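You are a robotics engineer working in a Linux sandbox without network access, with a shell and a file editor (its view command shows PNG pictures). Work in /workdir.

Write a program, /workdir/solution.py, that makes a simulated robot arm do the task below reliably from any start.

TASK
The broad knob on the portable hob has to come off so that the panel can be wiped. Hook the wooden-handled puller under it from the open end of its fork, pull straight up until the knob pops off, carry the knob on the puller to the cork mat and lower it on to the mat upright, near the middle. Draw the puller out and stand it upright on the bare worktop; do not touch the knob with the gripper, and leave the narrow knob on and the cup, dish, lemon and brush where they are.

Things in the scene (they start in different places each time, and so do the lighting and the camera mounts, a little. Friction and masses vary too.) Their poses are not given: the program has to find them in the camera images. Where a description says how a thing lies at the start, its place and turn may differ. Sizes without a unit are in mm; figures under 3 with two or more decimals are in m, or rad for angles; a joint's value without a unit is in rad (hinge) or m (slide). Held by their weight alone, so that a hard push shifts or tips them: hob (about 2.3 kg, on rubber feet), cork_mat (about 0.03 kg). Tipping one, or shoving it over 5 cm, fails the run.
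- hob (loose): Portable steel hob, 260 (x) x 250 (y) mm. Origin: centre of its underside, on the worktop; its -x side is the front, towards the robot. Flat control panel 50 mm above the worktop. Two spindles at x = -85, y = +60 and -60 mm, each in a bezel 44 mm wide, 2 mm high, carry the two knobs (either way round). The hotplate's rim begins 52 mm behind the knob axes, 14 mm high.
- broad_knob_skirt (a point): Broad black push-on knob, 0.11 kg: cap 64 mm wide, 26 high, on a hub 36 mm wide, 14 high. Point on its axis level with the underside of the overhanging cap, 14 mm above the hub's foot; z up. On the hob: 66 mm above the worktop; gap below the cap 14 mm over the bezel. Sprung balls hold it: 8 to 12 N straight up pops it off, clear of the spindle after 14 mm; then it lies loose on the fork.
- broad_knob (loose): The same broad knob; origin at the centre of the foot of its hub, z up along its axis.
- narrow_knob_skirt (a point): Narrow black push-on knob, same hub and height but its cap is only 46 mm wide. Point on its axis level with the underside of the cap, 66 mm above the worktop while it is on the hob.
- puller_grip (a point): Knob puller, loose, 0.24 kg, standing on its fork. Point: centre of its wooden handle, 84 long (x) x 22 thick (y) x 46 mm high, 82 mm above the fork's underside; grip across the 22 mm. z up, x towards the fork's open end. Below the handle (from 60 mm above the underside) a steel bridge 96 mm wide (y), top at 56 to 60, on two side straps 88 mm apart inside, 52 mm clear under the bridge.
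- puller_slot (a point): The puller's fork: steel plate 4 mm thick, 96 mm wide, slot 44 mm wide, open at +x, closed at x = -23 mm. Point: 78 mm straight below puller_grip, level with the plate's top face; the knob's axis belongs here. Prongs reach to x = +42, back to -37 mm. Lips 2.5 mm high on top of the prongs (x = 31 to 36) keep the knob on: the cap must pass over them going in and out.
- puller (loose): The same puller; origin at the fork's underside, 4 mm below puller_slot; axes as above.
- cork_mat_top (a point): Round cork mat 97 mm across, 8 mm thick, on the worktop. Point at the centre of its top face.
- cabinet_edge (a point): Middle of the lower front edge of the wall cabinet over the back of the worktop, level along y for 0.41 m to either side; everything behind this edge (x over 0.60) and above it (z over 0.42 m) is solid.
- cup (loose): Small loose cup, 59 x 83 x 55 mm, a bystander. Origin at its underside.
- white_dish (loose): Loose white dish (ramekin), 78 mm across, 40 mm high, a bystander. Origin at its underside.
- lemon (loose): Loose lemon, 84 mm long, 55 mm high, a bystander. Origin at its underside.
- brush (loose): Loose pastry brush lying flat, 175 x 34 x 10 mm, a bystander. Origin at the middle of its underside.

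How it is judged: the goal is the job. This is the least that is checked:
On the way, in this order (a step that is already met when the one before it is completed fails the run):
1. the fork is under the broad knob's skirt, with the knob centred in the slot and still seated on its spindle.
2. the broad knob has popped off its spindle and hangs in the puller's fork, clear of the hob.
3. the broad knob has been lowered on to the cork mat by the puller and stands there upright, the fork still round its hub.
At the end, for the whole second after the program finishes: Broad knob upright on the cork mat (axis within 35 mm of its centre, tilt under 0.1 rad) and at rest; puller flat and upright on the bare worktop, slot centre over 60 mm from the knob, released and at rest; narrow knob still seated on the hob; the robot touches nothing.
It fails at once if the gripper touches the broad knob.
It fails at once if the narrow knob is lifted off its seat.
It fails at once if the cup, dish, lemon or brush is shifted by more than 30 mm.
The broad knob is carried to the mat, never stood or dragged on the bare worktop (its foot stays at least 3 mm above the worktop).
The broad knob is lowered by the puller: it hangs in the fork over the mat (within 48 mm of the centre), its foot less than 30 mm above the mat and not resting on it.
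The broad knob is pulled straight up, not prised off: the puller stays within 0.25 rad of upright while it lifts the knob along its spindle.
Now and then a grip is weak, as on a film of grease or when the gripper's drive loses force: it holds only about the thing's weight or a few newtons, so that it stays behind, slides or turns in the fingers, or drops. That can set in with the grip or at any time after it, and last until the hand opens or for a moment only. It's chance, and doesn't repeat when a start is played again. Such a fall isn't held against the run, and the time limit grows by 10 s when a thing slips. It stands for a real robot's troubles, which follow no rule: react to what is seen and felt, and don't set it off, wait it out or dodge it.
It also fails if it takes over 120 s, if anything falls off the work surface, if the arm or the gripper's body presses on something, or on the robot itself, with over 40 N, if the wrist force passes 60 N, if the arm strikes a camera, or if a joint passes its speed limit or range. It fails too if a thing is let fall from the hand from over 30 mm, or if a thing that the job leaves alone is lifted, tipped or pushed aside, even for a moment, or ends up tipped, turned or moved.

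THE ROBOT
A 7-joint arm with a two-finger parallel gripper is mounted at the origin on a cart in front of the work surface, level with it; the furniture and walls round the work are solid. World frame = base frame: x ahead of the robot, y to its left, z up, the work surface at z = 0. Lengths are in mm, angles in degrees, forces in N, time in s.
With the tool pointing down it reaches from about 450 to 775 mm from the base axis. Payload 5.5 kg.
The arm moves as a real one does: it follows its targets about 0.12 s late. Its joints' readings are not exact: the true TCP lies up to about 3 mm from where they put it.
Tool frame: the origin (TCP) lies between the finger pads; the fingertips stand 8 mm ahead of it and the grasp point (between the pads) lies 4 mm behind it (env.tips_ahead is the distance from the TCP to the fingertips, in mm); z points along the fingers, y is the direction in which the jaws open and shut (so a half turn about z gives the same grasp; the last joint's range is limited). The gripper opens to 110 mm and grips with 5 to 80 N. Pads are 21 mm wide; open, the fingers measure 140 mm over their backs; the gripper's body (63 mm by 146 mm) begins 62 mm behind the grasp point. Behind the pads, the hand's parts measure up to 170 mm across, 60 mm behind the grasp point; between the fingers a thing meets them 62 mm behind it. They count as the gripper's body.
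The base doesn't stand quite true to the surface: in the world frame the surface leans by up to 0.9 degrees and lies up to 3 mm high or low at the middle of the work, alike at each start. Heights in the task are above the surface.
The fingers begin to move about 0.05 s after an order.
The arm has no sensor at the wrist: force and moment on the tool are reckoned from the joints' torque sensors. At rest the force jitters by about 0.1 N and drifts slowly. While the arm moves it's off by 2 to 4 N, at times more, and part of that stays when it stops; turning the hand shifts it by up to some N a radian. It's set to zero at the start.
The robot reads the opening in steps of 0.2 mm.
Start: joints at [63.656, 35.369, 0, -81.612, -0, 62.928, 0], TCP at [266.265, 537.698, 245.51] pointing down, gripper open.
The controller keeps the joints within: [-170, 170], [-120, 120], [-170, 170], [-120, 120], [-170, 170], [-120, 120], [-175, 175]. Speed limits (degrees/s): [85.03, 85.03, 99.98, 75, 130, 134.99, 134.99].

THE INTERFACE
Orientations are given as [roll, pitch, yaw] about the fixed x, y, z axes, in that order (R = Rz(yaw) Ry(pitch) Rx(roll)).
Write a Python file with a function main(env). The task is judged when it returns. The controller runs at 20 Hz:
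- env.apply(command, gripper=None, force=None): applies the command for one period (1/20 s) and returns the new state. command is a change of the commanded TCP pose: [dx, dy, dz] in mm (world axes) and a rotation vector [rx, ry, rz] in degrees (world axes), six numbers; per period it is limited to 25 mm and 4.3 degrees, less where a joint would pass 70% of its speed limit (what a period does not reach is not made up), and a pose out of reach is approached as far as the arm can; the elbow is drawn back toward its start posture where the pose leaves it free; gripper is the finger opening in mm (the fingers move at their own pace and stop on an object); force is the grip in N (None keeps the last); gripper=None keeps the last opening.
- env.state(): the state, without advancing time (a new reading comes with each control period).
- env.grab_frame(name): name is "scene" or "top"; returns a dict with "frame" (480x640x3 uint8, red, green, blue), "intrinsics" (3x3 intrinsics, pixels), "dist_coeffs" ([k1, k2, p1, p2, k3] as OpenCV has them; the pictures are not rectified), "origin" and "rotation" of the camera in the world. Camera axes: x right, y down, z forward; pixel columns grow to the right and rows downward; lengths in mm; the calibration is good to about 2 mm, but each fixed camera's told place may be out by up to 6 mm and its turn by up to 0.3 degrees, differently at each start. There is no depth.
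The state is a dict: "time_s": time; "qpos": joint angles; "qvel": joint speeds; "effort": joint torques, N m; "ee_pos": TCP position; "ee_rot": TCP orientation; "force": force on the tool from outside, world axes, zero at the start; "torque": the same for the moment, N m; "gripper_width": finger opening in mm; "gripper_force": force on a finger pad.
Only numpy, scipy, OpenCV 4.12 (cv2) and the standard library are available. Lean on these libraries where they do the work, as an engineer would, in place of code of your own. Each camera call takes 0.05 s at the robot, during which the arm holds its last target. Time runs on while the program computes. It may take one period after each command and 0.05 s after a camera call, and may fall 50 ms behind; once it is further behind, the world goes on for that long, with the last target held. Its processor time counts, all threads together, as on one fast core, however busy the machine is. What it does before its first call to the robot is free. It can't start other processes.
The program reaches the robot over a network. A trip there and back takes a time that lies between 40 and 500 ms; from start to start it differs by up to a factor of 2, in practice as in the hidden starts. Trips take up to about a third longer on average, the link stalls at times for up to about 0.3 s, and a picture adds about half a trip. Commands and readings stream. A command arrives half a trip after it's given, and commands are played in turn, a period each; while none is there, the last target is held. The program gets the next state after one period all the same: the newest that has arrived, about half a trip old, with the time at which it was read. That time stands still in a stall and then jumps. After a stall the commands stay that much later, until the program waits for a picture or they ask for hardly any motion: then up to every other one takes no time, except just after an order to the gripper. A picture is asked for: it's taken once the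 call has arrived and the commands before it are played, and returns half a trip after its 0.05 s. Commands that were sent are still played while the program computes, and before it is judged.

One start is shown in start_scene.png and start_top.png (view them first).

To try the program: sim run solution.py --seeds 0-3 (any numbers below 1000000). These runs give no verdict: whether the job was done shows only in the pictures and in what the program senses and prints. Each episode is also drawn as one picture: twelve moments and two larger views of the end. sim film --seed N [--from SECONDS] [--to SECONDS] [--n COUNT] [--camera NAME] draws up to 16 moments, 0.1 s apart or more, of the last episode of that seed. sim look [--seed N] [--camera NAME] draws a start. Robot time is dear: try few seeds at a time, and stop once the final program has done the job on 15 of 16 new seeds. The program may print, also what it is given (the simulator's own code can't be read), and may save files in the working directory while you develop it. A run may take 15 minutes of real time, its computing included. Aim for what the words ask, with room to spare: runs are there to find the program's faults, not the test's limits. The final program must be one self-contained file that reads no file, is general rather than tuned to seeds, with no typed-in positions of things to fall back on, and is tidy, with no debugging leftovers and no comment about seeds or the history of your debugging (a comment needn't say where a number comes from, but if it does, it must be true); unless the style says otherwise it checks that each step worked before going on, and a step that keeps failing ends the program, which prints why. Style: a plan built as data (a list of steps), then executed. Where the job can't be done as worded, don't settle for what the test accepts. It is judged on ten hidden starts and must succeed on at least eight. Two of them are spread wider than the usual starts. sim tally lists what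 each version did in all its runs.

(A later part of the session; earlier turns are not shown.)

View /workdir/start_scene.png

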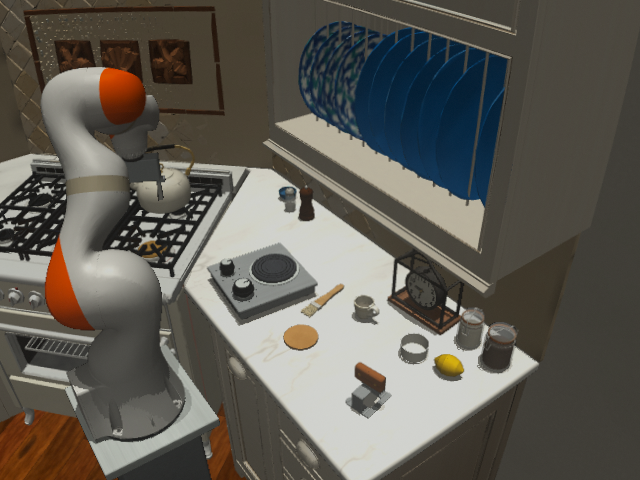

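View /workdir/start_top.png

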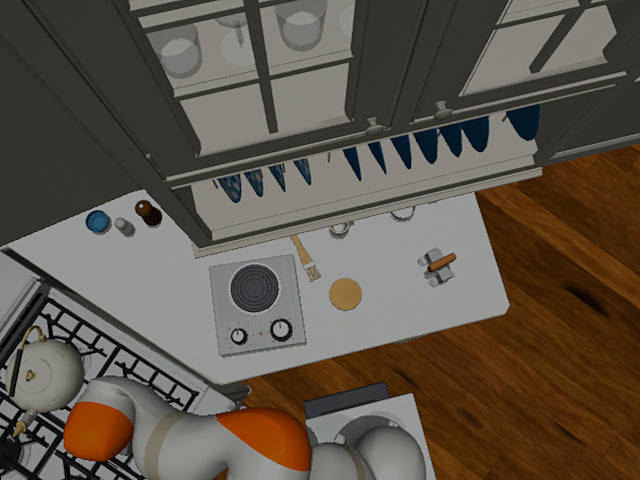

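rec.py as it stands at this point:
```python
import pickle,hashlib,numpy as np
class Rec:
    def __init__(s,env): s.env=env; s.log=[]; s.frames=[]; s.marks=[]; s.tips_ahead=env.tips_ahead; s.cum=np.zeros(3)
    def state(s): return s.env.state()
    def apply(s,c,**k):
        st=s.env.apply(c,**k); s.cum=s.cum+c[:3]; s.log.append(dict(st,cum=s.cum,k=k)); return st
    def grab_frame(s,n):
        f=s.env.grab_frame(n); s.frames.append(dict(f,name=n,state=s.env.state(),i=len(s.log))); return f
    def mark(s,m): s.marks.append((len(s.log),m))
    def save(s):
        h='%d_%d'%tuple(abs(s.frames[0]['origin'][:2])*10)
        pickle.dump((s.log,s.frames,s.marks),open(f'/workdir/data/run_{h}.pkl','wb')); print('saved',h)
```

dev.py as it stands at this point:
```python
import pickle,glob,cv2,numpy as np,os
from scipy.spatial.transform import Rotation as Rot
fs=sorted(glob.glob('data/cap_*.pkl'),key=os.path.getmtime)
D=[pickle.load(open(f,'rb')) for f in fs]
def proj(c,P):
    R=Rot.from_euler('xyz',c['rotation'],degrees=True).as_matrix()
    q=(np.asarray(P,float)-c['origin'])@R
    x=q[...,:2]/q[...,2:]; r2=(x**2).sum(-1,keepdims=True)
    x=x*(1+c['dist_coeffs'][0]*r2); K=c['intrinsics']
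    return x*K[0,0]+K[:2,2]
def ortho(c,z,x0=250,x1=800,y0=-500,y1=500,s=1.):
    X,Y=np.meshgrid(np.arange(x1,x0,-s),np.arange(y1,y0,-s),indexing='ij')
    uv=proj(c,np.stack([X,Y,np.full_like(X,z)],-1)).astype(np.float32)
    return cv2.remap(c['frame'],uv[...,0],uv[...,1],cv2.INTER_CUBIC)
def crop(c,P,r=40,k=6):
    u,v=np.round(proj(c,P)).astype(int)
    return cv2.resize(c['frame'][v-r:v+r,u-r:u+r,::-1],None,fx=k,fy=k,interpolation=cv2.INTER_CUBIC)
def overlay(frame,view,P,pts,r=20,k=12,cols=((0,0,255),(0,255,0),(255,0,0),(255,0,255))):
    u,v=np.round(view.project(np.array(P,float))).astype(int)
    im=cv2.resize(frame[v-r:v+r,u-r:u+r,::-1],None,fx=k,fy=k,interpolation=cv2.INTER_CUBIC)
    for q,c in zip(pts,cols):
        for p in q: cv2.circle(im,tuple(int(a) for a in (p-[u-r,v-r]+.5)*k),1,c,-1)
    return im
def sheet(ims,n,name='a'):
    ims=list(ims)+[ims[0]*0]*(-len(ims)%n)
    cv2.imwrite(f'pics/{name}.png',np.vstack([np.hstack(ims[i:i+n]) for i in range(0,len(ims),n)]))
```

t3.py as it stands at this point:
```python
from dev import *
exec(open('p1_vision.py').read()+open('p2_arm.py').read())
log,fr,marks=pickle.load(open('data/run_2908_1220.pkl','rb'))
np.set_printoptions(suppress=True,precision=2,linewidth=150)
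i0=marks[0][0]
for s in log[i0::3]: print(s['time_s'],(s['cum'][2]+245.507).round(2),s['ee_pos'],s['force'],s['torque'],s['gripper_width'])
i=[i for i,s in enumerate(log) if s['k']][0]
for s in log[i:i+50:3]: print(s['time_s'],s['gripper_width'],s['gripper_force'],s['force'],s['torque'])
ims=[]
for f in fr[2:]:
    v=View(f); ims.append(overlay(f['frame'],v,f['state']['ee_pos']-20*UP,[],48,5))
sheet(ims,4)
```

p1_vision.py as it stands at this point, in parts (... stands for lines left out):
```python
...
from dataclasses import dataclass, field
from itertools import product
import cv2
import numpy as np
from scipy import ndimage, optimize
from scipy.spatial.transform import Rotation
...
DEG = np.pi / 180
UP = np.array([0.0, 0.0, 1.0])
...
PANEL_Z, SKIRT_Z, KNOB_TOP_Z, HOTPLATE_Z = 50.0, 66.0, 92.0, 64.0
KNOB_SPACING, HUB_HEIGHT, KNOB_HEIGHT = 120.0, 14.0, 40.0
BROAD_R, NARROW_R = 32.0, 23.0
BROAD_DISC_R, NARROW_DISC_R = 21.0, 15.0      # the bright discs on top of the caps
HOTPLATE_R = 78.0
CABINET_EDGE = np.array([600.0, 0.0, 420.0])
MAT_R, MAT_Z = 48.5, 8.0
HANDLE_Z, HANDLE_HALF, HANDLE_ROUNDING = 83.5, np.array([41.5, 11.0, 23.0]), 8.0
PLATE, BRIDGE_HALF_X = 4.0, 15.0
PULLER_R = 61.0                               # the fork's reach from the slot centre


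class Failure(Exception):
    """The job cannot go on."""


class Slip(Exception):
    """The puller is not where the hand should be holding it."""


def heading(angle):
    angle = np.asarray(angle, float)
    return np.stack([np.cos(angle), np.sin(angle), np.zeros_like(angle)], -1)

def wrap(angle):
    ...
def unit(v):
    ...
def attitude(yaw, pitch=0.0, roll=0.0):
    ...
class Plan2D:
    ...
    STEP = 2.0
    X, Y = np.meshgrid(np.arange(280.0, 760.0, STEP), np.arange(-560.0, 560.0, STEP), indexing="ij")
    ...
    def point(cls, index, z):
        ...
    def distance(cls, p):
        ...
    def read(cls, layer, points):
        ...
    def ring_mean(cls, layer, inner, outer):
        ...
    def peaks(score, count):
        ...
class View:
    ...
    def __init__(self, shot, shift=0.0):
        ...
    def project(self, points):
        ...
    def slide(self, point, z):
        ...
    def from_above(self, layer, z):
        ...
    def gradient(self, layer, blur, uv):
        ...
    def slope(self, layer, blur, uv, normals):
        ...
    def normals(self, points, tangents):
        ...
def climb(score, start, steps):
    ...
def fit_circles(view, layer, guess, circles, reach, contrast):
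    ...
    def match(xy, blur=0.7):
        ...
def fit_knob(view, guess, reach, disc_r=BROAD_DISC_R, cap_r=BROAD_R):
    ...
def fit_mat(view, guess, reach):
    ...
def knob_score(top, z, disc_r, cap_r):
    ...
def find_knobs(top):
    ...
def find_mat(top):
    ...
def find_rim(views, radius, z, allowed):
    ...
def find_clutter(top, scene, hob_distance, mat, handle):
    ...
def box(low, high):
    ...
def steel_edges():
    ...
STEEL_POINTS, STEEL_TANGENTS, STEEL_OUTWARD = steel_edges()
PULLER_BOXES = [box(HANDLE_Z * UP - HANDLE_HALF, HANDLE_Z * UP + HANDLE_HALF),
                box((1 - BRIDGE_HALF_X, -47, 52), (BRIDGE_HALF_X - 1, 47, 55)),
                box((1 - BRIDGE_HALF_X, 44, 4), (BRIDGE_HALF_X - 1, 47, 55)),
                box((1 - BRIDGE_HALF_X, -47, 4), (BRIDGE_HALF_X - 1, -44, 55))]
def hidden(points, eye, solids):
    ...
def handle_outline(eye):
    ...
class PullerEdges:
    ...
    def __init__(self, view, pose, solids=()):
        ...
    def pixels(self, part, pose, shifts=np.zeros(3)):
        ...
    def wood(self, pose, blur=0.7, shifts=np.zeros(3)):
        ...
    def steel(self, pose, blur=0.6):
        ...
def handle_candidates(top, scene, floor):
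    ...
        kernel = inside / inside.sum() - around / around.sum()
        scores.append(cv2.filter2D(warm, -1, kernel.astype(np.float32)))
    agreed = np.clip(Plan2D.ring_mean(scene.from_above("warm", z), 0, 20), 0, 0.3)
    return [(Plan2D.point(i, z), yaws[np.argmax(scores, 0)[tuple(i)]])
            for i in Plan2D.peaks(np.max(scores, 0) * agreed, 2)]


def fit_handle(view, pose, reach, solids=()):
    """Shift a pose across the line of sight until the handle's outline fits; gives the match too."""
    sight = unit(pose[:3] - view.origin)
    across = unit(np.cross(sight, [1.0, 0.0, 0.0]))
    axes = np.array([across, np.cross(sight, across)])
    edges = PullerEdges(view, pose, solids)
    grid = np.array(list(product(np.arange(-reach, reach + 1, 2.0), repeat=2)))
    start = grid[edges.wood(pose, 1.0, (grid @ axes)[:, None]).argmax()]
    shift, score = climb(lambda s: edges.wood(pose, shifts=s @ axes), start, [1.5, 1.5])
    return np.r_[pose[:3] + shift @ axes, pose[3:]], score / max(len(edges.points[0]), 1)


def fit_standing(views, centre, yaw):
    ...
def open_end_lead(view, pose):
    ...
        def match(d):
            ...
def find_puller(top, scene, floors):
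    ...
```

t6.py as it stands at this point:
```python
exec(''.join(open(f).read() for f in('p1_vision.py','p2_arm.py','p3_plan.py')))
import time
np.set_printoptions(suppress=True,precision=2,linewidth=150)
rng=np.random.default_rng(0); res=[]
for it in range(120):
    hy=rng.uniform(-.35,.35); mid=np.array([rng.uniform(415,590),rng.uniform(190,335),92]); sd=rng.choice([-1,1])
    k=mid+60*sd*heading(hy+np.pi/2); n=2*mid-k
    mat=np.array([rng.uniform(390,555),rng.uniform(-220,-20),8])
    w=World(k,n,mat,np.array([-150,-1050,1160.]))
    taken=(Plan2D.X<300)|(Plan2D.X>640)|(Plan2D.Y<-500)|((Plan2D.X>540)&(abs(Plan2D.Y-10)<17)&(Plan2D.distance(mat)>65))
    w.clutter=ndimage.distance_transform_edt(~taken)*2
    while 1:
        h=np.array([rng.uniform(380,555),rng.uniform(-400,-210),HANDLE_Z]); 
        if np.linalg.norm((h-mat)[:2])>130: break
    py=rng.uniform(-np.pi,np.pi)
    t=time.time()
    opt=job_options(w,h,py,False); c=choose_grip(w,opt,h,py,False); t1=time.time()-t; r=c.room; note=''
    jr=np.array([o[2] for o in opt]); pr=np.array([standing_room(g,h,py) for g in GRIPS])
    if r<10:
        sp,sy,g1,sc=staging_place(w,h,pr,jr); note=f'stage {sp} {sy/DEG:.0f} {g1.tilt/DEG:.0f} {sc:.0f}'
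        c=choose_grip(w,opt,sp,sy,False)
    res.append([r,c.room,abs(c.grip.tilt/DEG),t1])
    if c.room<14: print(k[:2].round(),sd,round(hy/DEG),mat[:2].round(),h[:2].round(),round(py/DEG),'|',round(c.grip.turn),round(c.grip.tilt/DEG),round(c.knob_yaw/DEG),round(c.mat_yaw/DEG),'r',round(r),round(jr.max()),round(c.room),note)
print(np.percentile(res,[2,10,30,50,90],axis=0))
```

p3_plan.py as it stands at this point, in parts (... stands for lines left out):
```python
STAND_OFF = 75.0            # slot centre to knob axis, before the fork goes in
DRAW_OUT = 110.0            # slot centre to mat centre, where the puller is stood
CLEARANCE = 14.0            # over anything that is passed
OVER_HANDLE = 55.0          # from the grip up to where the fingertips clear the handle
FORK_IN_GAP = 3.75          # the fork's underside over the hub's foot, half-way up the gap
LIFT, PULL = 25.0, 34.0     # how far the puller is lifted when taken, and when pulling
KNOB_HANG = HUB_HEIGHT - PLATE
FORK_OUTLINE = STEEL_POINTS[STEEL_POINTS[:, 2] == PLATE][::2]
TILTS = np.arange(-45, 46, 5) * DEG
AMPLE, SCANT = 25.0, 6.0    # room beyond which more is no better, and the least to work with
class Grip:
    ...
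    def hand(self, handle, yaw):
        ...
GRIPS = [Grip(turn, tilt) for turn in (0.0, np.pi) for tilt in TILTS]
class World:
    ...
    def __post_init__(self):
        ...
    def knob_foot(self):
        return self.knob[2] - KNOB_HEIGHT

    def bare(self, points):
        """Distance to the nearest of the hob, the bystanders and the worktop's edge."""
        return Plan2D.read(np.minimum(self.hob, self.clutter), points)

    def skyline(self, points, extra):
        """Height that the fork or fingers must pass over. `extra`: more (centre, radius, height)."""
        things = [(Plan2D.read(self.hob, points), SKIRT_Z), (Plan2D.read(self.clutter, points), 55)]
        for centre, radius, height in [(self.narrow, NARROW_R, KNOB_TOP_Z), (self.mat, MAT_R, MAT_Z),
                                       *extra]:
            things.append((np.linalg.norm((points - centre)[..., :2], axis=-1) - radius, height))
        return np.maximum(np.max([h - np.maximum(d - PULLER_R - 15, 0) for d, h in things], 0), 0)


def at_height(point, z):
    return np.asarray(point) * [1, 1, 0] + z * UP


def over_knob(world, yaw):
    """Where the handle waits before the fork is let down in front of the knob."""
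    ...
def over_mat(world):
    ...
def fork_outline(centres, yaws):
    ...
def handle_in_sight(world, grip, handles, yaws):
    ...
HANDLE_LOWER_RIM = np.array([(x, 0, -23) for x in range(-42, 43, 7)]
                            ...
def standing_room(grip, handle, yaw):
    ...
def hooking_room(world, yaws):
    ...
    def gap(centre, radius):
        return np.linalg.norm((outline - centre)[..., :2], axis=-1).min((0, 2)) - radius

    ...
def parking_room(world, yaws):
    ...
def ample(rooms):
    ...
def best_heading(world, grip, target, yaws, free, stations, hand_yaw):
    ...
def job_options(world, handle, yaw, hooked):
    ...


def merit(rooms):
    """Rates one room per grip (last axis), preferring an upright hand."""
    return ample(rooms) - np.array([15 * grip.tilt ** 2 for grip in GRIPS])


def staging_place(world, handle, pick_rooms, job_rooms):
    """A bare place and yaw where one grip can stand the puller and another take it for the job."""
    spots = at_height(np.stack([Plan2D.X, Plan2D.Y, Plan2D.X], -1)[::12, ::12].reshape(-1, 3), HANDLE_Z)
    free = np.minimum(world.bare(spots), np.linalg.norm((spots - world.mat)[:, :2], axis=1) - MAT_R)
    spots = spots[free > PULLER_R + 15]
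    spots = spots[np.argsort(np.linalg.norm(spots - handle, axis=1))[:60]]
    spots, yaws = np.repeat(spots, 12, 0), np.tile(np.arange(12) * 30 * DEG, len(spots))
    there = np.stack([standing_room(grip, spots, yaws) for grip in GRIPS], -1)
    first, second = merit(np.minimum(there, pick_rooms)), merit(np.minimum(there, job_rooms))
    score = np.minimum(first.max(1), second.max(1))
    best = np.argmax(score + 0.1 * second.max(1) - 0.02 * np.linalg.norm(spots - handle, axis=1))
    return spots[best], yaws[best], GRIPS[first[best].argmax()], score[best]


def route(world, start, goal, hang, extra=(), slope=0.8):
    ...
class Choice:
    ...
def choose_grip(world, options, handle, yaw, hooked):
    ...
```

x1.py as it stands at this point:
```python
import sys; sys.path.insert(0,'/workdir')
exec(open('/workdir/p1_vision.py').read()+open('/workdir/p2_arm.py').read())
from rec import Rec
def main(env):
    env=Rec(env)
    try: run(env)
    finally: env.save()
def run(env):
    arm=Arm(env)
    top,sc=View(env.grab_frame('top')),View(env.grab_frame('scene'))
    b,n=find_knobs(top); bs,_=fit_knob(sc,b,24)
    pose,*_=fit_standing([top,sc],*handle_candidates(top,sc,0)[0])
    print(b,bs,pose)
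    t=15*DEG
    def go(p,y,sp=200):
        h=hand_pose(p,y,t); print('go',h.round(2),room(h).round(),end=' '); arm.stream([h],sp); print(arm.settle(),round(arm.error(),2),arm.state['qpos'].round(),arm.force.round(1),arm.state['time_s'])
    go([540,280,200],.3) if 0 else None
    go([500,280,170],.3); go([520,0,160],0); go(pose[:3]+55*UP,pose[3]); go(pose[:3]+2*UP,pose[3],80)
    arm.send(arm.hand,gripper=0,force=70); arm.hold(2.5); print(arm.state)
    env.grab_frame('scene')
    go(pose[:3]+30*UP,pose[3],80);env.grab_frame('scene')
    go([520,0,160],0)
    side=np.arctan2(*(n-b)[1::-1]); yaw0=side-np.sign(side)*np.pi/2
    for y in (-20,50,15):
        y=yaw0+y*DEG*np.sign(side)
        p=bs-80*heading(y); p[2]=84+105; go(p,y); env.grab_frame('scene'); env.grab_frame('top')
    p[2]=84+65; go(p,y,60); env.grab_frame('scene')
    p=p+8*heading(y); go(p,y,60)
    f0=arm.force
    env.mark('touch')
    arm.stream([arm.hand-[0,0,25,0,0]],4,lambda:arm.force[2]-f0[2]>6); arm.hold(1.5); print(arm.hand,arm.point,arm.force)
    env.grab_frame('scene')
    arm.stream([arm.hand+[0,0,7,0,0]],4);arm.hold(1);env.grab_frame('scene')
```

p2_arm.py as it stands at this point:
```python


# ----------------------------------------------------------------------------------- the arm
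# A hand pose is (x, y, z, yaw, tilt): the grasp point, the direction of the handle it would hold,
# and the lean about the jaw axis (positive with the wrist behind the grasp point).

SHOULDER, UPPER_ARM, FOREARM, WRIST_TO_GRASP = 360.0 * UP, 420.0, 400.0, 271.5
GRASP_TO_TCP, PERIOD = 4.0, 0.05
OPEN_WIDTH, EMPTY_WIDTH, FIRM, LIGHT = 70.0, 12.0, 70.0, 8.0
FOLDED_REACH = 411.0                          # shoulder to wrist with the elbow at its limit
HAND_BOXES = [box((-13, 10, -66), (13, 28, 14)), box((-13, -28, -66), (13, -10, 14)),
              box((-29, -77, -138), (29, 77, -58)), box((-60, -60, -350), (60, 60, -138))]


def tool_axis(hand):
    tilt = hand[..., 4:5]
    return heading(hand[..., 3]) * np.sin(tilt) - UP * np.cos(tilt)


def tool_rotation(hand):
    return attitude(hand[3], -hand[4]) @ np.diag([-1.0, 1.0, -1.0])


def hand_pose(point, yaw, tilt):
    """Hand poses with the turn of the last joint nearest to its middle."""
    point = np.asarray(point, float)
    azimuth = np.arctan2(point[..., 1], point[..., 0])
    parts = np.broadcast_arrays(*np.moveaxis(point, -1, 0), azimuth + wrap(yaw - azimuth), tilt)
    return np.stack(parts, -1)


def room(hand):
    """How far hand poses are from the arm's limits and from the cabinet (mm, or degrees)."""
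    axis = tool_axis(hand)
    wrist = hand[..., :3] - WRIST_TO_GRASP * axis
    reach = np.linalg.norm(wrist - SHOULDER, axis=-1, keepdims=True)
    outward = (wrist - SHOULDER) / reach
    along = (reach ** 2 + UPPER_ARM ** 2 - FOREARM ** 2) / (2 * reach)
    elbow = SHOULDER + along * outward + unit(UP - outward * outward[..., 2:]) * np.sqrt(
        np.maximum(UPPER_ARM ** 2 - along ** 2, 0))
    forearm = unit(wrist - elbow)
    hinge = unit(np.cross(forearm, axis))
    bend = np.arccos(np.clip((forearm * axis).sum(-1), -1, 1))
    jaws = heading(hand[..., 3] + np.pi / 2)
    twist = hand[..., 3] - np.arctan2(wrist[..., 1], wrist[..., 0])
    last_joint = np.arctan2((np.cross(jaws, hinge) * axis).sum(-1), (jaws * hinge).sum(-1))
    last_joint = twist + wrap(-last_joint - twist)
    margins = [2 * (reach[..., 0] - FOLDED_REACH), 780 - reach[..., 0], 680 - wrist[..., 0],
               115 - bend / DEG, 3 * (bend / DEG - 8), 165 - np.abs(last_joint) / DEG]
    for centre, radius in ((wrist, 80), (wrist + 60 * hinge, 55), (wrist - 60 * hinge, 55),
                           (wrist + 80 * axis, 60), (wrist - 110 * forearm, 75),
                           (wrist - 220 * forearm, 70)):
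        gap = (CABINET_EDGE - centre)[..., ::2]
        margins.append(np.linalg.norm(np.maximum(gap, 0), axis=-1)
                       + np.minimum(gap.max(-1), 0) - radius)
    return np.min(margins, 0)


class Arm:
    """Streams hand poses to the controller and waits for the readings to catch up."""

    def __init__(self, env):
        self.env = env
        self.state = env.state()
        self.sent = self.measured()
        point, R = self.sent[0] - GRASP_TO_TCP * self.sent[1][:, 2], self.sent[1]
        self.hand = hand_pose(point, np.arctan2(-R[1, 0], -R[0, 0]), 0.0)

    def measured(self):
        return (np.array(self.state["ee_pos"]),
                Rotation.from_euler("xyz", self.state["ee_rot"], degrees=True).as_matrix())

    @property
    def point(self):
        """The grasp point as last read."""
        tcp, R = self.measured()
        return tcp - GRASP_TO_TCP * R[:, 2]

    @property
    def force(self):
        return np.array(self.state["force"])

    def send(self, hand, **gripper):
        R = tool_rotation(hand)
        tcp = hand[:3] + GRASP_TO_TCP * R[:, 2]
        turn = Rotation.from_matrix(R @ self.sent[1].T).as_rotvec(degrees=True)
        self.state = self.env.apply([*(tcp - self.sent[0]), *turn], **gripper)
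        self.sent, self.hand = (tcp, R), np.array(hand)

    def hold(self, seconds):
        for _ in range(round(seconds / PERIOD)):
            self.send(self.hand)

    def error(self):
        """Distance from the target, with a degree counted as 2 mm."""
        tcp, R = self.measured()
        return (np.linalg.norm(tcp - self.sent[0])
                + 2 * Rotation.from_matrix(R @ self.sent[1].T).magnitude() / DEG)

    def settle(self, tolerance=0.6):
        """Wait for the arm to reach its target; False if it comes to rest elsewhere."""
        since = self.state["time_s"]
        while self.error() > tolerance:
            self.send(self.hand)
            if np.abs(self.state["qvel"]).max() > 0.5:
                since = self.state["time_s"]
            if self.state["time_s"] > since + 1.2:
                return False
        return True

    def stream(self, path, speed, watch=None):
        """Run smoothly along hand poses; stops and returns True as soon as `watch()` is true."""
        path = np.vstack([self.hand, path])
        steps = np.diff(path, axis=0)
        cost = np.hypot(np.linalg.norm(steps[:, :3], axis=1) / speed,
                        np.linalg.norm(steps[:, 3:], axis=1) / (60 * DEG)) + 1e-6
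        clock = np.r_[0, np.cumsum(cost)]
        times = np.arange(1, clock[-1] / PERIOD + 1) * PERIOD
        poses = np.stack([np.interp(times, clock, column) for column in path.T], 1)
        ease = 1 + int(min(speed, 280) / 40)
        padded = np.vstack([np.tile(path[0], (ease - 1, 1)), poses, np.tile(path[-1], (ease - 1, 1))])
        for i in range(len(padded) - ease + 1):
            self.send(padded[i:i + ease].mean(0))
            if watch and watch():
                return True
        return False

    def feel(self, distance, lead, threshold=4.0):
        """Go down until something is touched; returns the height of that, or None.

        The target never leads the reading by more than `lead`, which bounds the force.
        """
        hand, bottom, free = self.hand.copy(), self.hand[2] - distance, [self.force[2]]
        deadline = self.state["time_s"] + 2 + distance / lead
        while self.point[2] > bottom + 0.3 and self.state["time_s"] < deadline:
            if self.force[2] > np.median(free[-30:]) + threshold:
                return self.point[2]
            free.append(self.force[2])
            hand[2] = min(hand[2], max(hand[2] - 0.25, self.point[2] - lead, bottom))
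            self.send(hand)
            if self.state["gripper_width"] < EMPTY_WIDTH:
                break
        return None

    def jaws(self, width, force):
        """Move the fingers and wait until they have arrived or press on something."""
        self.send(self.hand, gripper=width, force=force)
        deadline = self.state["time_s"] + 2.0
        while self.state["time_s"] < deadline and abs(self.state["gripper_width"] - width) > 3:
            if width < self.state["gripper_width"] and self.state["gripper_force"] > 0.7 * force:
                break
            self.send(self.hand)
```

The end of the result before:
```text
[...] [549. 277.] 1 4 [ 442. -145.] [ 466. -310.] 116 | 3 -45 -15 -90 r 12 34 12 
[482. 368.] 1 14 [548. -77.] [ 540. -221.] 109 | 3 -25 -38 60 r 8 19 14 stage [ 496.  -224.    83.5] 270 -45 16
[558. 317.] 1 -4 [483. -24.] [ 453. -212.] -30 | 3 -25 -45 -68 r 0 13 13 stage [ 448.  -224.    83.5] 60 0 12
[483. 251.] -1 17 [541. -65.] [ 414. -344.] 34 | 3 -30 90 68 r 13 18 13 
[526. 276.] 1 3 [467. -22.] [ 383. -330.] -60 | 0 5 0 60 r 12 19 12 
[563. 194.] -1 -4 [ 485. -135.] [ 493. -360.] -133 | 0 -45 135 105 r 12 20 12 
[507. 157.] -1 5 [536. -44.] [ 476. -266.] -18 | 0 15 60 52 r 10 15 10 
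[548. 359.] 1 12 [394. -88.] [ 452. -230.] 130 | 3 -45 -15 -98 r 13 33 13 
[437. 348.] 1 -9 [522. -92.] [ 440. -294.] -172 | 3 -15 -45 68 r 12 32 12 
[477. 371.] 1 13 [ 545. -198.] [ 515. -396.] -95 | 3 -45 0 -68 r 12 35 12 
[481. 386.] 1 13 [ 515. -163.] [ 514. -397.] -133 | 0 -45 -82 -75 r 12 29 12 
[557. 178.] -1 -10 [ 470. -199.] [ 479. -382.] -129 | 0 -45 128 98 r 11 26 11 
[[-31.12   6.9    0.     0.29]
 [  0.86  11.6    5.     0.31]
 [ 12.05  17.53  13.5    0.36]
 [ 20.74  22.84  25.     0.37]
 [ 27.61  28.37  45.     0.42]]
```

```bash
cd /workdir; python3 - <<'E'
s=open('p1_vision.py').read()
s=s.replace('''class Slip(Exception):
    """The puller is not where the hand should be holding it."""''','''class Setback(Exception):
    """A step did not work; the puller is to be put down and the job planned afresh."""''')
s+='''

def fit_held(view, expected, hand_rotation, reach):
    """The held puller's pose as seen, and by what angle it has clearly turned in the fingers.

    Gives None if the handle is not found, and `expected` if the hand hides it.
    """
    pose = expected
    for search in (reach, 2):
        hand = [(pose[:3], hand_rotation, HAND_BOXES)]
        edges = PullerEdges(view, pose, hand)
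        if len(edges.points[0]) < 8:
            return expected, 0.0
        pose, match = fit_handle(view, pose, search, hand)
    if match < 0.25:
        return None
    axes = across_sight(view, pose[:3])

    def fit(d):
        moved = pose + np.r_[d[:2] @ axes, 0, d[2], 0]
        return 2 * edges.wood(moved) + edges.steel(moved)

    level = climb(lambda d: fit(np.r_[d, 0]), [0, 0], [1, 1])[1]
    turned, score = max((climb(fit, [0, 0, pitch], [2, 2, 3 * DEG]) for pitch in (-7 * DEG, 7 * DEG)),
                        key=lambda result: result[1])
    if DBG: print('      held',len(edges.points[0]),round(match,2),'pitch',round(turned[2]/DEG,1),'gain',round(score-level,1),round(level))
    return pose, turned[2] if score > level + 10 else 0.0


def cap_brightness(view, knob, solids=()):
    """How bright the picture is where the near side of the broad knob's cap should be."""
    facing = np.arctan2(*(view.origin - knob)[1::-1])
    points = np.array([knob + 28 * heading(facing + a) - depth * UP
                       for a in np.linspace(-1, 1, 15) for depth in (10, 14, 18)])
    points = points[~hidden(points, view.origin, solids)]
    if len(points) < 6:
        return None
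    grey = ndimage.map_coordinates(view.layers["grey"], view.project(points).T[::-1], order=1)
    return np.percentile(grey, 40)
DBG=1
'''
s=s.replace('''def fit_handle(view''','''def across_sight(view, point):
    """Unit vectors to the right and upward, square to the line of sight."""
    sight = unit(point - view.origin)
    right = unit(np.cross(sight, UP))
    return np.array([right, np.cross(right, sight)])


def fit_handle(view''')
s=s.replace('''    sight = unit(pose[:3] - view.origin)
    across = unit(np.cross(sight, [1.0, 0.0, 0.0]))
    axes = np.array([across, np.cross(sight, across)])
''','''    axes = across_sight(view, pose[:3])
''')
open('p1_vision.py','w').write(s)

s=open('p3_plan.py').read()
a=s.index("def staging_place"); b=s.index("    there = ")
s=s[:a]+'''def bare_places(world, near):
    """Handle points and yaws for standing the puller on the bare worktop, near a point."""
    spots = at_height(np.stack([Plan2D.X, Plan2D.Y, Plan2D.X], -1)[::12, ::12].reshape(-1, 3), HANDLE_Z)
    free = np.min([world.bare(spots), apart(spots, world.mat) - MAT_R,
                   apart(spots, world.knob) - BROAD_R], 0)
    spots = spots[(free > PULLER_R + 15) & (np.abs(spots[:, 1]) < 400)]
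    if not len(spots):
        raise Failure("there is no bare place for the puller")
    spots = spots[np.argsort(apart(spots, near))[:80]]
    return np.repeat(spots, 12, 0), np.tile(np.arange(12) * 30 * DEG, len(spots))


def staging_place(world, handle, yaw, options):
    """A bare place and yaw where one grip can stand the puller and another take it for the job."""
    spots, yaws = bare_places(world, handle)
    pick_rooms = [standing_room(grip, handle, yaw) for grip in GRIPS]
    job_rooms = [option[2] for option in options]
'''+s[b:]
s=s.replace("0.02 * np.linalg.norm(spots - handle, axis=1))","0.02 * apart(spots, handle))")
s=s.replace("    return spots[best], yaws[best], GRIPS[first[best].argmax()], score[best]","    grip = first[best].argmax()\n    return spots[best], yaws[best], GRIPS[grip], min(there[best, grip], pick_rooms[grip])")
s=s.replace("def at_height(",'''def apart(a, b):
    return np.linalg.norm((a - b)[..., :2], axis=-1)


def at_height(''')
s=s.replace("np.linalg.norm((points - centre)[..., :2], axis=-1)","apart(points, centre)").replace("np.linalg.norm((outline - centre)[..., :2], axis=-1)","apart(outline, centre)")
s=s.replace('''    def skyline(''','''    def support(self, point):
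        """Height of what a thing put down here would stand on."""
        if Plan2D.read(self.hob, point[None])[0] < 0:
            return PANEL_Z
        return MAT_Z if apart(point, self.mat) < MAT_R else 0.0

    def skyline(''')
open('p3_plan.py','w').write(s)
E
cat > p4_job.py <<'E'


# --------------------------------------------------------------------------------- the steps

GRIP_RISE = 2.0             # the grasp point over the handle's centre
FINGER_HANG = 20.0          # the fingertips below the grasp point
ENGAGED = 66.0              # slot centre to knob axis, below which the prongs are under the cap


class Job:
    """The arm, what is known of the world, and the actions that plans are made of.

    Targets are in the scene camera's terms, with heights above the worktop. `offset` leads from
    the arm's grasp point to the held handle in those terms; each look and touch renews it.
    """

    def __init__(self, env):
        self.env, self.arm = env, Arm(env)
        self.lookout = self.arm.hand.copy()
        self.world = self.puller = self.grip = self.last_look = self.black = None
        self.shift, self.offset = np.zeros(3), np.zeros(3)
        self.sag = 0.0                    # how much lower than expected the handle last looked
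        self.loaded = self.placed = self.staged = False

    # Seeing

    def survey(self):
        """Find everything, with the arm out of the way."""
        shots = [self.env.grab_frame(name) for name in ("top", "scene")]
        if self.world is None:
            self.first_survey(*shots)
        top, scene = View(shots[0], self.shift), View(shots[1], -self.shift)
        world = self.world
        poses = find_puller(top, scene, (0.0,) if world.clutter is None else (0.0, PANEL_Z))
        if poses is None:
            raise Failure("the puller is not seen standing upright")
        floor = world.support(poses[0, :3])
        for view, pose in zip((top, scene), poses):
            pose[:3] = view.slide(pose[:3], floor + HANDLE_Z)
        self.puller = poses.mean(0)[:4]
        if world.clutter is None:
            world.clutter = find_clutter(top, scene, world.hob, world.mat, self.puller[:3])
        else:
            self.find_knob_again(top, scene)
            if apart(self.puller, self.last_look[0]) < 100:
                self.puller[:2] = poses[1, :2] - self.offset[:2]
        if DBG: print('   puller',poses[:,:4].round(2).tolist(),'knob',world.knob.round(1),world.seated,'mat',world.mat.round())

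    def first_survey(self, *shots):
        """Find the knobs and the mat, and split the cameras' disagreement between them."""
        top, scene = map(View, shots)
        above = [*find_knobs(top), find_mat(top)]
        fits = [fit_knob(scene, above[0], 26), fit_knob(scene, above[1], 26, NARROW_DISC_R, NARROW_R),
                fit_mat(scene, above[2], 26)]
        if min(quality for _, quality in fits) < 0.15:
            raise Failure("the cameras do not agree about the knobs and the mat")
        aside = np.array([point for point, _ in fits])
        self.shift = np.median(aside - above, 0) / 2
        self.black = cap_brightness(scene, aside[0])
        self.world = World(*(aside - self.shift), scene.origin - self.shift)

    def find_knob_again(self, top, scene):
        """The broad knob is either in plain sight or hidden under the puller."""
        world, slot = self.world, self.puller[:3]
        for z, region in ((KNOB_TOP_Z, Plan2D.distance(world.spindle) < 30),
                          (KNOB_HEIGHT, (world.hob > 0) & (world.clutter > 0) & (Plan2D.Y < 350))):
            score = knob_score(top, z, BROAD_DISC_R, BROAD_R) * region * (Plan2D.distance(slot) > 50)
            peak = Plan2D.peaks(score, 1)[0]
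            if score[tuple(peak)] > 0.4:
                world.seated = z == KNOB_TOP_Z
                knob = fit_knob(top, Plan2D.point(peak, z), 4)[0]
                if not world.seated:
                    knob = top.slide(knob, world.support(knob) + KNOB_HEIGHT)
                aside, quality = fit_knob(scene, knob, 6)
                world.knob = aside if quality > 0.3 else knob
                return
        world.seated = apart(slot, world.spindle) < ENGAGED + 20 and not self.loaded
        if not (world.seated or self.placed):
            world.knob = at_height(slot, world.support(slot) + KNOB_HEIGHT)
        if apart(slot, world.knob) > ENGAGED + 20:
            raise Failure("the broad knob is not seen standing upright")

    @property
    def handle(self):
        return self.arm.hand[:3] + self.offset

    @property
    def yaw(self):
        return self.arm.hand[3] - self.grip.turn

    def look(self):
        """Measure where the held puller is. It must not have moved in the fingers."""
        view = View(self.env.grab_frame("scene"), -self.shift)
        expected, hand_rotation = np.r_[self.handle, self.yaw, 0, 0], tool_rotation(self.arm.hand)
        allowed = 16.0
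        if self.last_look:
            allowed = (4.5 + 0.008 * apart(self.handle, self.last_look[0])
                       + 10 * abs(np.sin((self.yaw - self.last_look[1]) / 2)))
        seen = fit_held(view, expected, hand_rotation, 20)
        if seen is None:
            raise Setback("the handle is not seen in the fingers")
        pose, pitch = seen
        moved = pose[:3] - expected[:3]
        if DBG: print('      look',(across_sight(view,pose[:3])@moved).round(1),'allowed',round(allowed,1),'offset',self.offset.round(1))
        if np.linalg.norm(moved) > allowed or abs(pitch) > 5 * DEG:
            raise Setback("the puller has slipped in the fingers")
        self.sag = max(0.0, -1.5 * moved[2])
        if pose is not expected or self.last_look:
            self.offset += view.slide(pose[:3], expected[2]) - expected[:3]
            self.last_look = (self.handle, self.yaw)
        return view

    def check_knob_in_fork(self, view):
        R = attitude(self.yaw)
        fork = self.handle - HANDLE_Z * UP
        solids = [(fork, R, PULLER_BOXES), (self.handle, tool_rotation(self.arm.hand), HAND_BOXES)]
        brightness = cap_brightness(view, fork + (KNOB_HEIGHT - KNOB_HANG) * UP, solids)
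        if DBG: print('      cap',brightness,self.black)
        if brightness is not None and brightness > self.black + 0.12:
            raise Setback("the knob is not seen in the fork")

    # Moving

    def check_grip(self):
        state = self.arm.state
        if self.grip and state["gripper_width"] < EMPTY_WIDTH:
            raise Setback("the puller has dropped out of the fingers")
        if self.grip and not self.loaded and state["gripper_force"] < 0.3 * FIRM:
            raise Setback("the grip has lost its force")

    def move(self, path, speed, limit=22.0, settle=True):
        """Follow hand poses; back off if the force changes by more than `limit` on the way."""
        arm, before = self.arm, self.arm.force

        def bumped():
            self.check_grip()
            return np.linalg.norm(arm.force - before) > limit

        if arm.stream(path, speed, bumped) or settle and not arm.settle(bumped):
            arm.back_off()
            raise Setback("the arm ran into something")

    def nudge(self, by, speed, **options):
        self.move([self.arm.hand + np.r_[by, 0, 0]], speed, **options)

    def travel(self, goal, hang, extra=(), slope=0.8, speed=250):
        path, spare = route(self.world, self.arm.hand, goal, hang, extra, slope)
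        if DBG: print('      route room',round(spare),'z',path[:,2].max().round())
        if spare < min(0, room(self.arm.hand) - 2):
            raise Failure("no path keeps the arm clear of the cabinet and within its reach")
        if path[0, 2] > self.arm.hand[2] + 3:
            self.move(path[:1], 100, settle=False)
        self.move(path, speed, settle=False)
        self.move([goal], 100)

    def travel_empty(self, goal, *extra):
        self.travel(goal, FINGER_HANG, [(self.world.knob, BROAD_R, self.world.knob[2]), *extra], 0.3, 330)

    def carry(self, handle, yaw, spare=0.0):
        """Take the held puller, and the knob if it hangs there, to a pose."""
        goal = self.grip.hand(handle - self.offset, yaw)
        hang = HANDLE_Z - self.offset[2] + spare
        if self.loaded:
            self.travel(goal, hang + KNOB_HANG, speed=180)
        else:
            self.travel(goal, hang, [(self.world.knob, BROAD_R, self.world.knob[2])])

    def touch_down(self, surface, doubt, lead):
        """Rest the fork on a surface whose height is known to within `doubt`, and learn it."""
        above = self.handle[2] - HANDLE_Z - surface
        if above > doubt + self.sag:
            self.nudge((doubt + self.sag - above) * UP, 60, limit=8)
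        contact = self.arm.feel(self.handle[2] - HANDLE_Z - surface + doubt + 4, lead)
        if contact is None:
            self.check_grip()
            raise Setback("the fork did not touch down")
        touched = np.r_[self.arm.hand[:2], contact]
        if DBG: print('      touch',round(contact+self.offset[2]-HANDLE_Z-surface,1),self.arm.force.round(1))
        ray = touched + self.offset - self.world.eye
        self.offset += ray * (surface + HANDLE_Z - contact - self.offset[2]) / ray[2]

    def fork_to(self, z):
        """Bring the fork's underside to a height nearby."""
        self.nudge((z + HANDLE_Z - self.handle[2]) * UP, 30, limit=50)

    # Actions

    def take_puller(self, grip):
        handle, yaw = self.puller[:3], self.puller[3]
        above = grip.hand(handle + OVER_HANDLE * UP, yaw)
        self.arm.send(self.arm.hand, gripper=OPEN_WIDTH)
        self.travel_empty(above, (handle, HANDLE_HALF[0], handle[2] + HANDLE_HALF[2] - 4))
        self.nudge((GRIP_RISE - OVER_HANDLE) * UP, 70, limit=10)
        self.arm.jaws(0, FIRM)
        self.arm.hold(0.15)
        self.grip, self.offset, self.last_look = grip, -GRIP_RISE * UP, None
        self.loaded = False
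        if abs(self.arm.state["gripper_width"] - 2 * HANDLE_HALF[1]) > 3:
            raise Setback("the fingers did not close on the handle")
        self.look()

    def lift_puller(self):
        self.nudge(LIFT * UP, 80)
        self.look()

    def approach_knob(self, yaw):
        """Let the fork down in front of the knob, and find the height of the gap by touch."""
        world = self.world
        place = over_knob(world, yaw)
        self.carry(place, yaw)
        self.look()
        self.nudge(place - self.handle, 60, settle=False)
        self.touch_down(world.support(world.knob), 7, 1.0)

    def hook_knob(self):
        """Slide the fork under the cap, yielding sideways if a prong meets the hub."""
        world, arm = self.world, self.arm
        ahead, left = heading(self.yaw), heading(self.yaw + np.pi / 2)
        self.fork_to(world.knob_foot + FORK_IN_GAP)
        self.look()
        self.nudge(left * ((world.knob - self.handle) @ left), 20, settle=False)
        goal = arm.hand + np.r_[ahead * ((world.knob - self.handle) @ ahead), 0, 0]
        for _ in range(4):
            push = arm.push_to(goal, 16, 6.0, self.check_grip)
            if push is None:
                break
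            short = (goal[:3] - arm.point) @ ahead
            if DBG: print('      blocked',round(short,1),(push@ahead).round(1),(push@left).round(1),push[2].round(1))
            self.move([np.r_[arm.point - 4 * ahead, goal[3:]] * [1, 1, 0, 1, 1] + goal * [0, 0, 1, 0, 0]],
                      30, limit=50)
            if short < 6 and abs(push @ left) < abs(push @ ahead):
                break                     # the hub met the end of the slot
            aside = np.r_[2.5 * np.sign(push @ left) * left, 0, 0]
            self.move([arm.hand + aside], 20)
            goal = goal + aside
        else:
            raise Setback("the fork does not go under the knob")
        self.look()
        if DBG: print('      slot err',round((world.knob-self.handle)@ahead,1),round((world.knob-self.handle)@left,1))
        if apart(self.handle, world.knob) > 9:
            raise Setback("the knob is not in the middle of the slot")

    def pull_knob(self):
        rise = self.world.knob_foot + PULL + HANDLE_Z - self.handle[2]
        self.nudge(rise * UP, 14, limit=25)
        self.check_knob_in_fork(self.look())
        self.loaded, self.world.seated = True, False

    def carry_knob(self, yaw):
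        place = over_mat(self.world)
        self.carry(place, yaw)
        self.check_knob_in_fork(self.look())
        self.nudge(place - self.handle, 60, settle=False)

    def lower_knob(self):
        """Go down until the knob stands and the fork has met the mat."""
        self.nudge((MAT_Z + KNOB_HANG + 8 + HANDLE_Z - self.handle[2]) * UP, 50, limit=8, settle=False)
        self.touch_down(MAT_Z, 7, 0.7)
        self.world.knob = at_height(self.handle, MAT_Z + KNOB_HEIGHT)
        self.loaded, self.placed = False, True

    def draw_out(self):
        ahead = heading(self.yaw)
        self.fork_to(MAT_Z + FORK_IN_GAP)
        self.look()
        self.nudge(ahead * ((self.world.mat - self.handle) @ ahead - DRAW_OUT), 50, limit=10)

    def stand_puller(self):
        self.sag = 0.0
        self.touch_down(0.0, 4, 0.7)
        self.fork_to(0.2)
        self.let_go()

    def restand_puller(self, place, yaw):
        self.staged = True
        self.carry(place + LIFT * UP, yaw)
        self.set_down()

    def set_down(self):
        """Put the puller straight down with a grip so light that it settles flat by itself."""
        arm, self.grip = self.arm, None
        down = arm.hand.copy()
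        down[2] += self.world.support(self.handle) + HANDLE_Z - self.handle[2]
        arm.send(arm.hand, force=LIGHT)
        arm.hold(0.2)
        self.move([down], 35, limit=30)
        self.let_go()

    def let_go(self):
        self.grip = None
        self.arm.jaws(OPEN_WIDTH, LIGHT)
        self.nudge(OVER_HANDLE * UP, 100, settle=False)

    def stand_back(self):
        self.travel_empty(self.lookout, (self.arm.hand[:3], HANDLE_HALF[0], self.arm.hand[2] - 35))

    def recover(self):
        """After a setback: put the puller down if it is still held, and clear the view."""
        world, arm, grip = self.world, self.arm, self.grip
        arm.hold(0.3)
        self.grip = None
        if grip is None or arm.state["gripper_width"] < EMPTY_WIDTH:
            arm.jaws(OPEN_WIDTH, LIGHT)
            clear = world.support(arm.hand[:3]) + HANDLE_Z + OVER_HANDLE
            self.nudge(max(clear - arm.hand[2], 0) * UP, 100)
        else:
            yaw = arm.hand[3] - grip.turn
            round_knob = (apart(self.handle, world.knob) < ENGAGED
                          and self.handle[2] < world.knob_foot + HANDLE_Z + PULL + 1)
            steady = Plan2D.read(world.hob, self.handle[None])[0] < -8 or not world.seated
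            on_bare = world.bare(self.handle[None])[0] > PULLER_R and apart(self.handle, world.mat) > 85
            if not (self.loaded or round_knob and steady or on_bare or self.placed):
                if round_knob:
                    ahead = heading(yaw)
                    self.nudge(ahead * ((world.knob - self.handle) @ ahead - STAND_OFF), 40)
                spots, yaws = bare_places(world, self.handle)
                turn = np.abs(grip.hand(spots, yaws)[:, 3] - arm.hand[3])
                best = np.argmax(ample(standing_room(grip, spots, yaws))
                                 - 0.05 * apart(spots, self.handle) - 5 * turn)
                self.travel(grip.hand(spots[best] + 40 * UP, yaws[best]), HANDLE_Z + 20,
                            [(world.knob, BROAD_R, world.knob[2])], speed=180)
            self.set_down()
        self.stand_back()


# ---------------------------------------------------------------------------------- the plan

@dataclass
class Step:
    name: str
    action: object
    arguments: tuple = ()


def plan_job(job):
    """The steps that lead from what was last seen to the finished job; none if it is done."""
    world, handle, yaw = job.world, job.puller[:3], job.puller[3]
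    engaged = apart(handle, world.knob) < ENGAGED
    finish = [Step("draw the puller out", job.draw_out), Step("stand the puller", job.stand_puller),
              Step("stand back", job.stand_back)]

    if job.placed and apart(world.knob, world.mat) < 28:
        if apart(handle, world.mat) > 88:
            return []
        parked = at_height(world.mat - DRAW_OUT * heading(yaw), HANDLE_Z)
        rooms = [min(standing_room(grip, handle, yaw), standing_room(grip, parked, yaw)) for grip in GRIPS]
        return [Step("take the puller", job.take_puller, (GRIPS[merit(np.array(rooms)).argmax()],)),
                *finish]

    job.placed = False
    options = job_options(world, handle, yaw, engaged)
    choice = choose_grip(world, options, handle, yaw, engaged)
    if DBG: print('   choice',choice.grip.turn,round(choice.grip.tilt/DEG),choice.knob_yaw and round(choice.knob_yaw/DEG),round(choice.mat_yaw/DEG),'room',round(choice.room))
    if choice.room < 2 * SCANT and not (engaged or job.staged):
        place, new_yaw, grip, spare = staging_place(world, handle, yaw, options)
        if min(spare, choose_grip(world, options, place, new_yaw, False).room) > choice.room + 4:
            return [Step("take the puller", job.take_puller, (grip,)),
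                    Step("lift the puller", job.lift_puller),
                    Step("stand it within better reach", job.restand_puller, (place, new_yaw)),
                    Step("stand back", job.stand_back)]
    if choice.room < 0:
        raise Failure("no grip keeps the arm clear of the cabinet and within its reach")

    steps = [Step("take the puller", job.take_puller, (choice.grip,))]
    if not engaged:
        steps += [Step("lift the puller", job.lift_puller),
                  Step("bring the fork to the knob", job.approach_knob, (choice.knob_yaw,))]
    return steps + [Step("hook the knob", job.hook_knob),
                    Step("pull the knob", job.pull_knob),
                    Step("carry the knob to the mat", job.carry_knob, (choice.mat_yaw,)),
                    Step("lower the knob", job.lower_knob), *finish]


MAX_ROUNDS = 6


def main(env):
    job = Job(env)
    try:
        for _ in range(MAX_ROUNDS):
            job.survey()
            plan = plan_job(job)
            if not plan:
                print("Done: the knob stands on the mat and the puller on the worktop.")
                return
            try:
                for step in plan:
                    print(f"{job.arm.state['time_s']:5.1f} s  {step.name}")
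                    step.action(*step.arguments)
            except Setback as setback:
                print(f"Setback: {setback}.")
                job.recover()
        raise Failure("the steps keep failing")
    except (Failure, Setback) as reason:
        print(f"Stopped: {reason}.")
E
python3 - <<'E'
s=open('/workdir/p2_arm.py').read()
a=s.index("    def settle("); b=s.index("    def stream(")
s=s[:a]+'''    def settle(self, watch):
        """Wait for the arm to reach its target; False if `watch()` is true first.

        If it comes to rest elsewhere, part of a command was cut off: the rest is sent again.
        """
        for _ in range(3):
            since, least = self.state["time_s"], self.error()
            while self.state["time_s"] < since + 1.0:
                if self.error() < 0.8:
                    return True
                self.send(self.hand)
                if watch():
                    return False
                if self.error() < least - 0.2:
                    since, least = self.state["time_s"], self.error()
            if DBG: print('      off target',round(self.error(),1),self.state['qpos'].round(),self.force.round(1))
            if self.error() < 2.5:
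                return True               # held back by a light touch
            self.resend()
        raise Failure("the arm does not reach its target")

    def resend(self):
        """Make up the difference between the reading and the target, gently."""
        tcp, R = self.measured()
        turn = Rotation.from_matrix(self.sent[1] @ R.T).as_rotvec(degrees=True)
        count = int(self.error() / 2) + 1
        for _ in range(count):
            self.state = self.env.apply(np.r_[self.sent[0] - tcp, turn] / count)

    def back_off(self):
        """Retrace the last moments' path, to before a contact that the readings showed late."""
        for hand in self.trail[:-16:-1]:
            self.send(hand)
        self.hold(0.5)

'''+s[b:]
s=s.replace("        self.sent, self.hand = (tcp, R), np.array(hand)\n","        if not np.array_equal(hand, self.hand):\n            self.trail.append(self.hand)\n        self.sent, self.hand = (tcp, R), np.array(hand)\n")
s=s.replace("        self.state = env.state()\n","        self.state, self.trail = env.state(), []\n")
s=s.replace("    def feel(",'''    def push_to(self, goal, speed, threshold, check):
        """Move straight to `goal`; stops and gives the contact force if something is in the way."""
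        forces = []

        def blocked():
            check()
            forces.append(self.force)
            free = np.median(forces[-30:], 0)
            return np.linalg.norm(self.force - free) > threshold

        if self.stream([goal], speed, blocked) or not self.settle(blocked):
            return self.force - np.median(forces[-30:], 0)
        return None

    def feel(''')
open('/workdir/p2_arm.py','w').write(s)
E
cat > build.sh <<'E'
cat p1_vision.py p2_arm.py p3_plan.py p4_job.py > core.py
cat core.py > dbg.py; cat >> dbg.py <<'F'
import sys; sys.path.insert(0,'/workdir')
from rec import Rec
np.set_printoptions(suppress=True,linewidth=150)
_main=main
def main(env):
    env=Rec(env)
    try: _main(env)
    finally: env.save()
F
E
sh build.sh; cat > t7.py <<'E'
from dev import *
from core import *
class Env:
    def __init__(s,d): s.d=d
    def state(s): return s.d['state']
    def grab_frame(s,n): return s.d[n]
import time
for d in D:
    t=time.time(); j=Job(Env(d)); j.survey(); p=plan_job(j); print(len(p),round(time.time()-t,1))
E
python3 t7.py
```

```text
   puller [[456.31, -264.69, 83.5, -0.12], [457.3, -262.37, 83.5, -0.11]] knob [528.2 268.3  92. ] True mat [450. -90.   8.]
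   choice 0.0 5 0.0 52 room 10
4 3.2
   puller [[453.15, -225.44, 83.5, 5.24], [454.56, -226.04, 83.5, 5.23]] knob [410.7 198.6  92. ] True mat [518. -86.   8.]
   choice 0.0 5 98 38 room 21
10 1.8
   puller [[532.39, -275.37, 83.5, 0.2], [534.15, -271.58, 83.5, 0.21]] knob [434.5 226.3  92. ] True mat [ 531. -113.    8.]
   choice 0.0 15 82 38 room 25
10 1.9
   puller [[481.38, -335.86, 83.5, 3.94], [484.33, -328.91, 83.5, 3.97]] knob [561.9 204.4  92. ] True mat [ 477. -103.    8.]
   choice 0.0 -45 135 105 room 18
10 1.8
   puller [[477.03, -245.29, 83.5, 0.15], [482.65, -240.13, 83.5, 0.17]] knob [514.4 262.3  92. ] True mat [493.  -9.   8.]
   choice 0.0 10 -15 60 room 22
10 1.8
   puller [[473.2, -383.59, 83.5, 5.06], [479.63, -380.5, 83.5, 5.05]] knob [490.3 195.5  92. ] True mat [540. -92.   8.]
   choice 0.0 10 -15 22 room 21
10 2.0
   puller [[465.09, -253.34, 83.5, 5.58], [466.6, -249.53, 83.5, 5.59]] knob [525.8 376.2  92. ] True mat [ 511. -115.    8.]
   choice 0.0 15 -15 -68 room 24
10 1.9
   puller [[535.93, -277.49, 83.5, 4.54], [534.78, -273.86, 83.5, 4.5]] knob [519.5 224.6  92. ] True mat [501. -98.   8.]
   choice 0.0 -45 120 112 room 25
10 1.8
   puller [[395.17, -353.62, 83.5, 6.03], [398.5, -348.91, 83.5, 6.04]] knob [449.7 312.3  92. ] True mat [ 523. -213.    8.]
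   choice 0.0 10 -7 7 room 27
10 2.0
   puller [[446.11, -281.36, 83.5, 0.51], [447.62, -282.3, 83.5, 0.52]] knob [561.5 344.9  92. ] True mat [458. -86.   8.]
   choice 3.141592653589793 -30 -38 -82 room 29
10 1.6
   puller [[505.03, -329.24, 83.5, 0.19], [507.24, -328.71, 83.5, 0.2]] knob [455.8 235.4  92. ] True mat [ 506. -137.    8.]
   choice 0.0 5 0.0 22 room 24
10 1.5
   puller [[475.28, -268.92, 83.5, 1.72], [477.74, -263.83, 83.5, 1.7]] knob [506.6 307.9  92. ] True mat [ 403. -152.    8.]
   choice 3.141592653589793 -10 -52 -112 room 25
10 1.9
```

```bash
cd /workdir; cat > t8.py <<'E'
exec(open('t7.py').read().split("for d in D")[0])
j=Job(Env(D[0])); j.survey(); w=j.world
o=job_options(w,j.puller[:3],j.puller[3],False)
yaws = np.arange(-180, 180, 15) * DEG
print(np.c_[yaws/DEG,hooking_room(w,yaws),parking_room(w,yaws)].round().T)
for g,x in list(zip(GRIPS,o))[6:17]: print(round(g.tilt/DEG),round(x[0]/DEG),round(x[1]/DEG),round(x[2]),standing_room(g,j.puller[:3],j.puller[3]).round(),handle_in_sight(w,g,[w.knob+40*UP]*8,np.arange(-30,90,15)*DEG),handle_in_sight(w,g,[w.mat+100*UP]*8,np.arange(0,120,15)*DEG))
E
python3 t8.py
```

```text
   puller [[456.31, -264.69, 83.5, -0.12], [457.3, -262.37, 83.5, -0.11]] knob [528.2 268.3  92. ] True mat [450. -90.   8.]
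[[-180. -165. -150. -135. -120. -105.  -90.  -75.  -60.  -45.  -30.  -15.
     0.   15.   30.   45.   60.   75.   90.  105.  120.  135.  150.  165.]
 [-100. -140. -120. -121. -138.  -92.  -28.  -16.  -20.   -6.   17.   17.
    22.   20.   31.   35.   29.   20.   18.   26.   40.   38.   12.  -36.]
 [  -3.   -3.   -3.   -3.    3.   32.   57.   63.   33.   11.   -1.   -3.
    -1.   -3.   -3.   11.   33.   65.   68.   66.   43.   11.   -3.   -3.]]
-15 98 82 -19 -4.0 [102. 108.  96.  78.  72.  90. 150. 132.] [ 72.  72.  78. 120. 144.  96.  78.  72.]
-10 90 75 -19 17.0 [126. 108.  96.  84.  78.  90. 150. 120.] [ 66.  72.  78. 102. 138.  96.  78.  72.]
-5 90 68 -15 38.0 [126. 108.  96.  90.  78.  90. 144. 108.] [ 66.  72.  78. 102. 132.  96.  78.  72.]
0 0 60 -10 59.0 [126. 108.  96.  84.  78.  90. 138. 102.] [ 72.  72.  78. 102. 126.  90.  78.  72.]
5 0 52 10 69.0 [126. 120.  96.  78.  78.  90. 132. 102.] [ 72.  72.  78. 102. 120.  90.  78.  72.]
10 22 45 -34 50.0 [102. 126. 102.  78.  78.  90. 126. 102.] [ 72.  72.  78.  96. 114.  90.  78.  72.]
15 22 128 -43 31.0 [ 96. 126. 102.  78.  78.  90. 120. 102.] [ 72.  72.  78.  96. 102.  90.  78.  72.]
20 0 128 -42 17.0 [ 96. 114. 102.  78.  78.  90. 114. 102.] [66. 78. 78. 96. 96. 90. 78. 72.]
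25 0 128 -42 13.0 [ 96.  96. 114.  78.  78.  90. 108.  96.] [78. 72. 78. 84. 90. 84. 78. 72.]
30 60 135 -34 -9.0 [ 96.  84. 108.  78.  78.  90. 102.  96.] [72. 60. 42. 54. 66. 54. 48. 60.]
35 -7 135 -33 -43.0 [96. 78. 84. 66. 60. 78. 84. 78.] [54. 60.  6. 30. 30. 18. 12. 66.]
```

```bash
cd /workdir; sed -i 's/wrap(-last_joint - twist)/wrap(last_joint - twist)/' p2_arm.py; sh build.sh; python3 t7.py | grep -v puller; sed -i 's/staging_place(w,h,pr,jr)/staging_place(w,h,py,opt)/' t6.py; python3 t6.py
```

```text
   choice 0.0 10 22 68 room 25
10 2.6
   choice 0.0 10 98 60 room 25
10 2.1
   choice 0.0 15 82 38 room 25
10 2.0
   choice 0.0 -45 135 105 room 18
10 1.6
   choice 0.0 10 -15 75 room 26
10 2.0
   choice 0.0 10 -15 22 room 21
10 1.9
   choice 0.0 15 -15 -68 room 24
10 1.8
   choice 0.0 -45 120 112 room 25
10 1.9
   choice 0.0 10 -7 7 room 27
10 2.0
   choice 3.141592653589793 -20 -7 -82 room 28
10 2.0
   choice 0.0 5 0.0 22 room 24
10 1.8
   choice 3.141592653589793 -5 -22 -105 room 25
10 1.7
[579. 257.] 1 -10 [ 415. -130.] [ 519. -356.] -161 | 0 -45 -142 -82 r 11 28 11 
[602. 155.] -1 19 [550. -42.] [ 524. -309.] -96 | 3 -20 0 60 r 5 10 8 stage [ 496.  -320.    83.5] 270 -45 22
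[463. 195.] -1 -18 [551. -65.] [ 434. -349.] 131 | 0 25 82 60 r 6 12 9 stage [ 424.  -344.    83.5] 0 -10 37
[570. 215.] -1 -16 [517. -24.] [ 483. -339.] -112 | 0 15 7 45 r 12 13 12 
[407. 201.] -1 -10 [550. -40.] [ 548. -285.] 5 | 0 25 98 60 r 10 10 10 
[543. 168.] -1 13 [ 544. -132.] [ 515. -305.] -114 | 0 -45 135 105 r 10 30 10 
[589. 243.] -1 -1 [ 527. -168.] [ 407. -362.] -24 | 0 20 15 30 r 13 27 13 
[482. 368.] 1 14 [548. -77.] [ 540. -221.] 109 | 0 25 0 60 r 8 19 14 stage [ 496.  -224.    83.5] 270 -45 30
[558. 317.] 1 -4 [483. -24.] [ 453. -212.] -30 | 0 15 7 -68 r 13 13 13 
[563. 194.] -1 -4 [ 485. -135.] [ 493. -360.] -133 | 0 -45 135 105 r 12 29 12 
[492. 267.] -1 15 [543. -60.] [ 449. -237.] -15 | 0 20 -22 60 r 9 17 12 stage [ 448.  -248.    83.5] 30 0 68
[[ 2.5  10.16  0.    0.22]
 [10.   14.86  5.    0.27]
 [19.16 20.86 10.    0.31]
 [23.89 24.15 15.    0.35]
 [28.49 28.85 30.5   0.46]]
```

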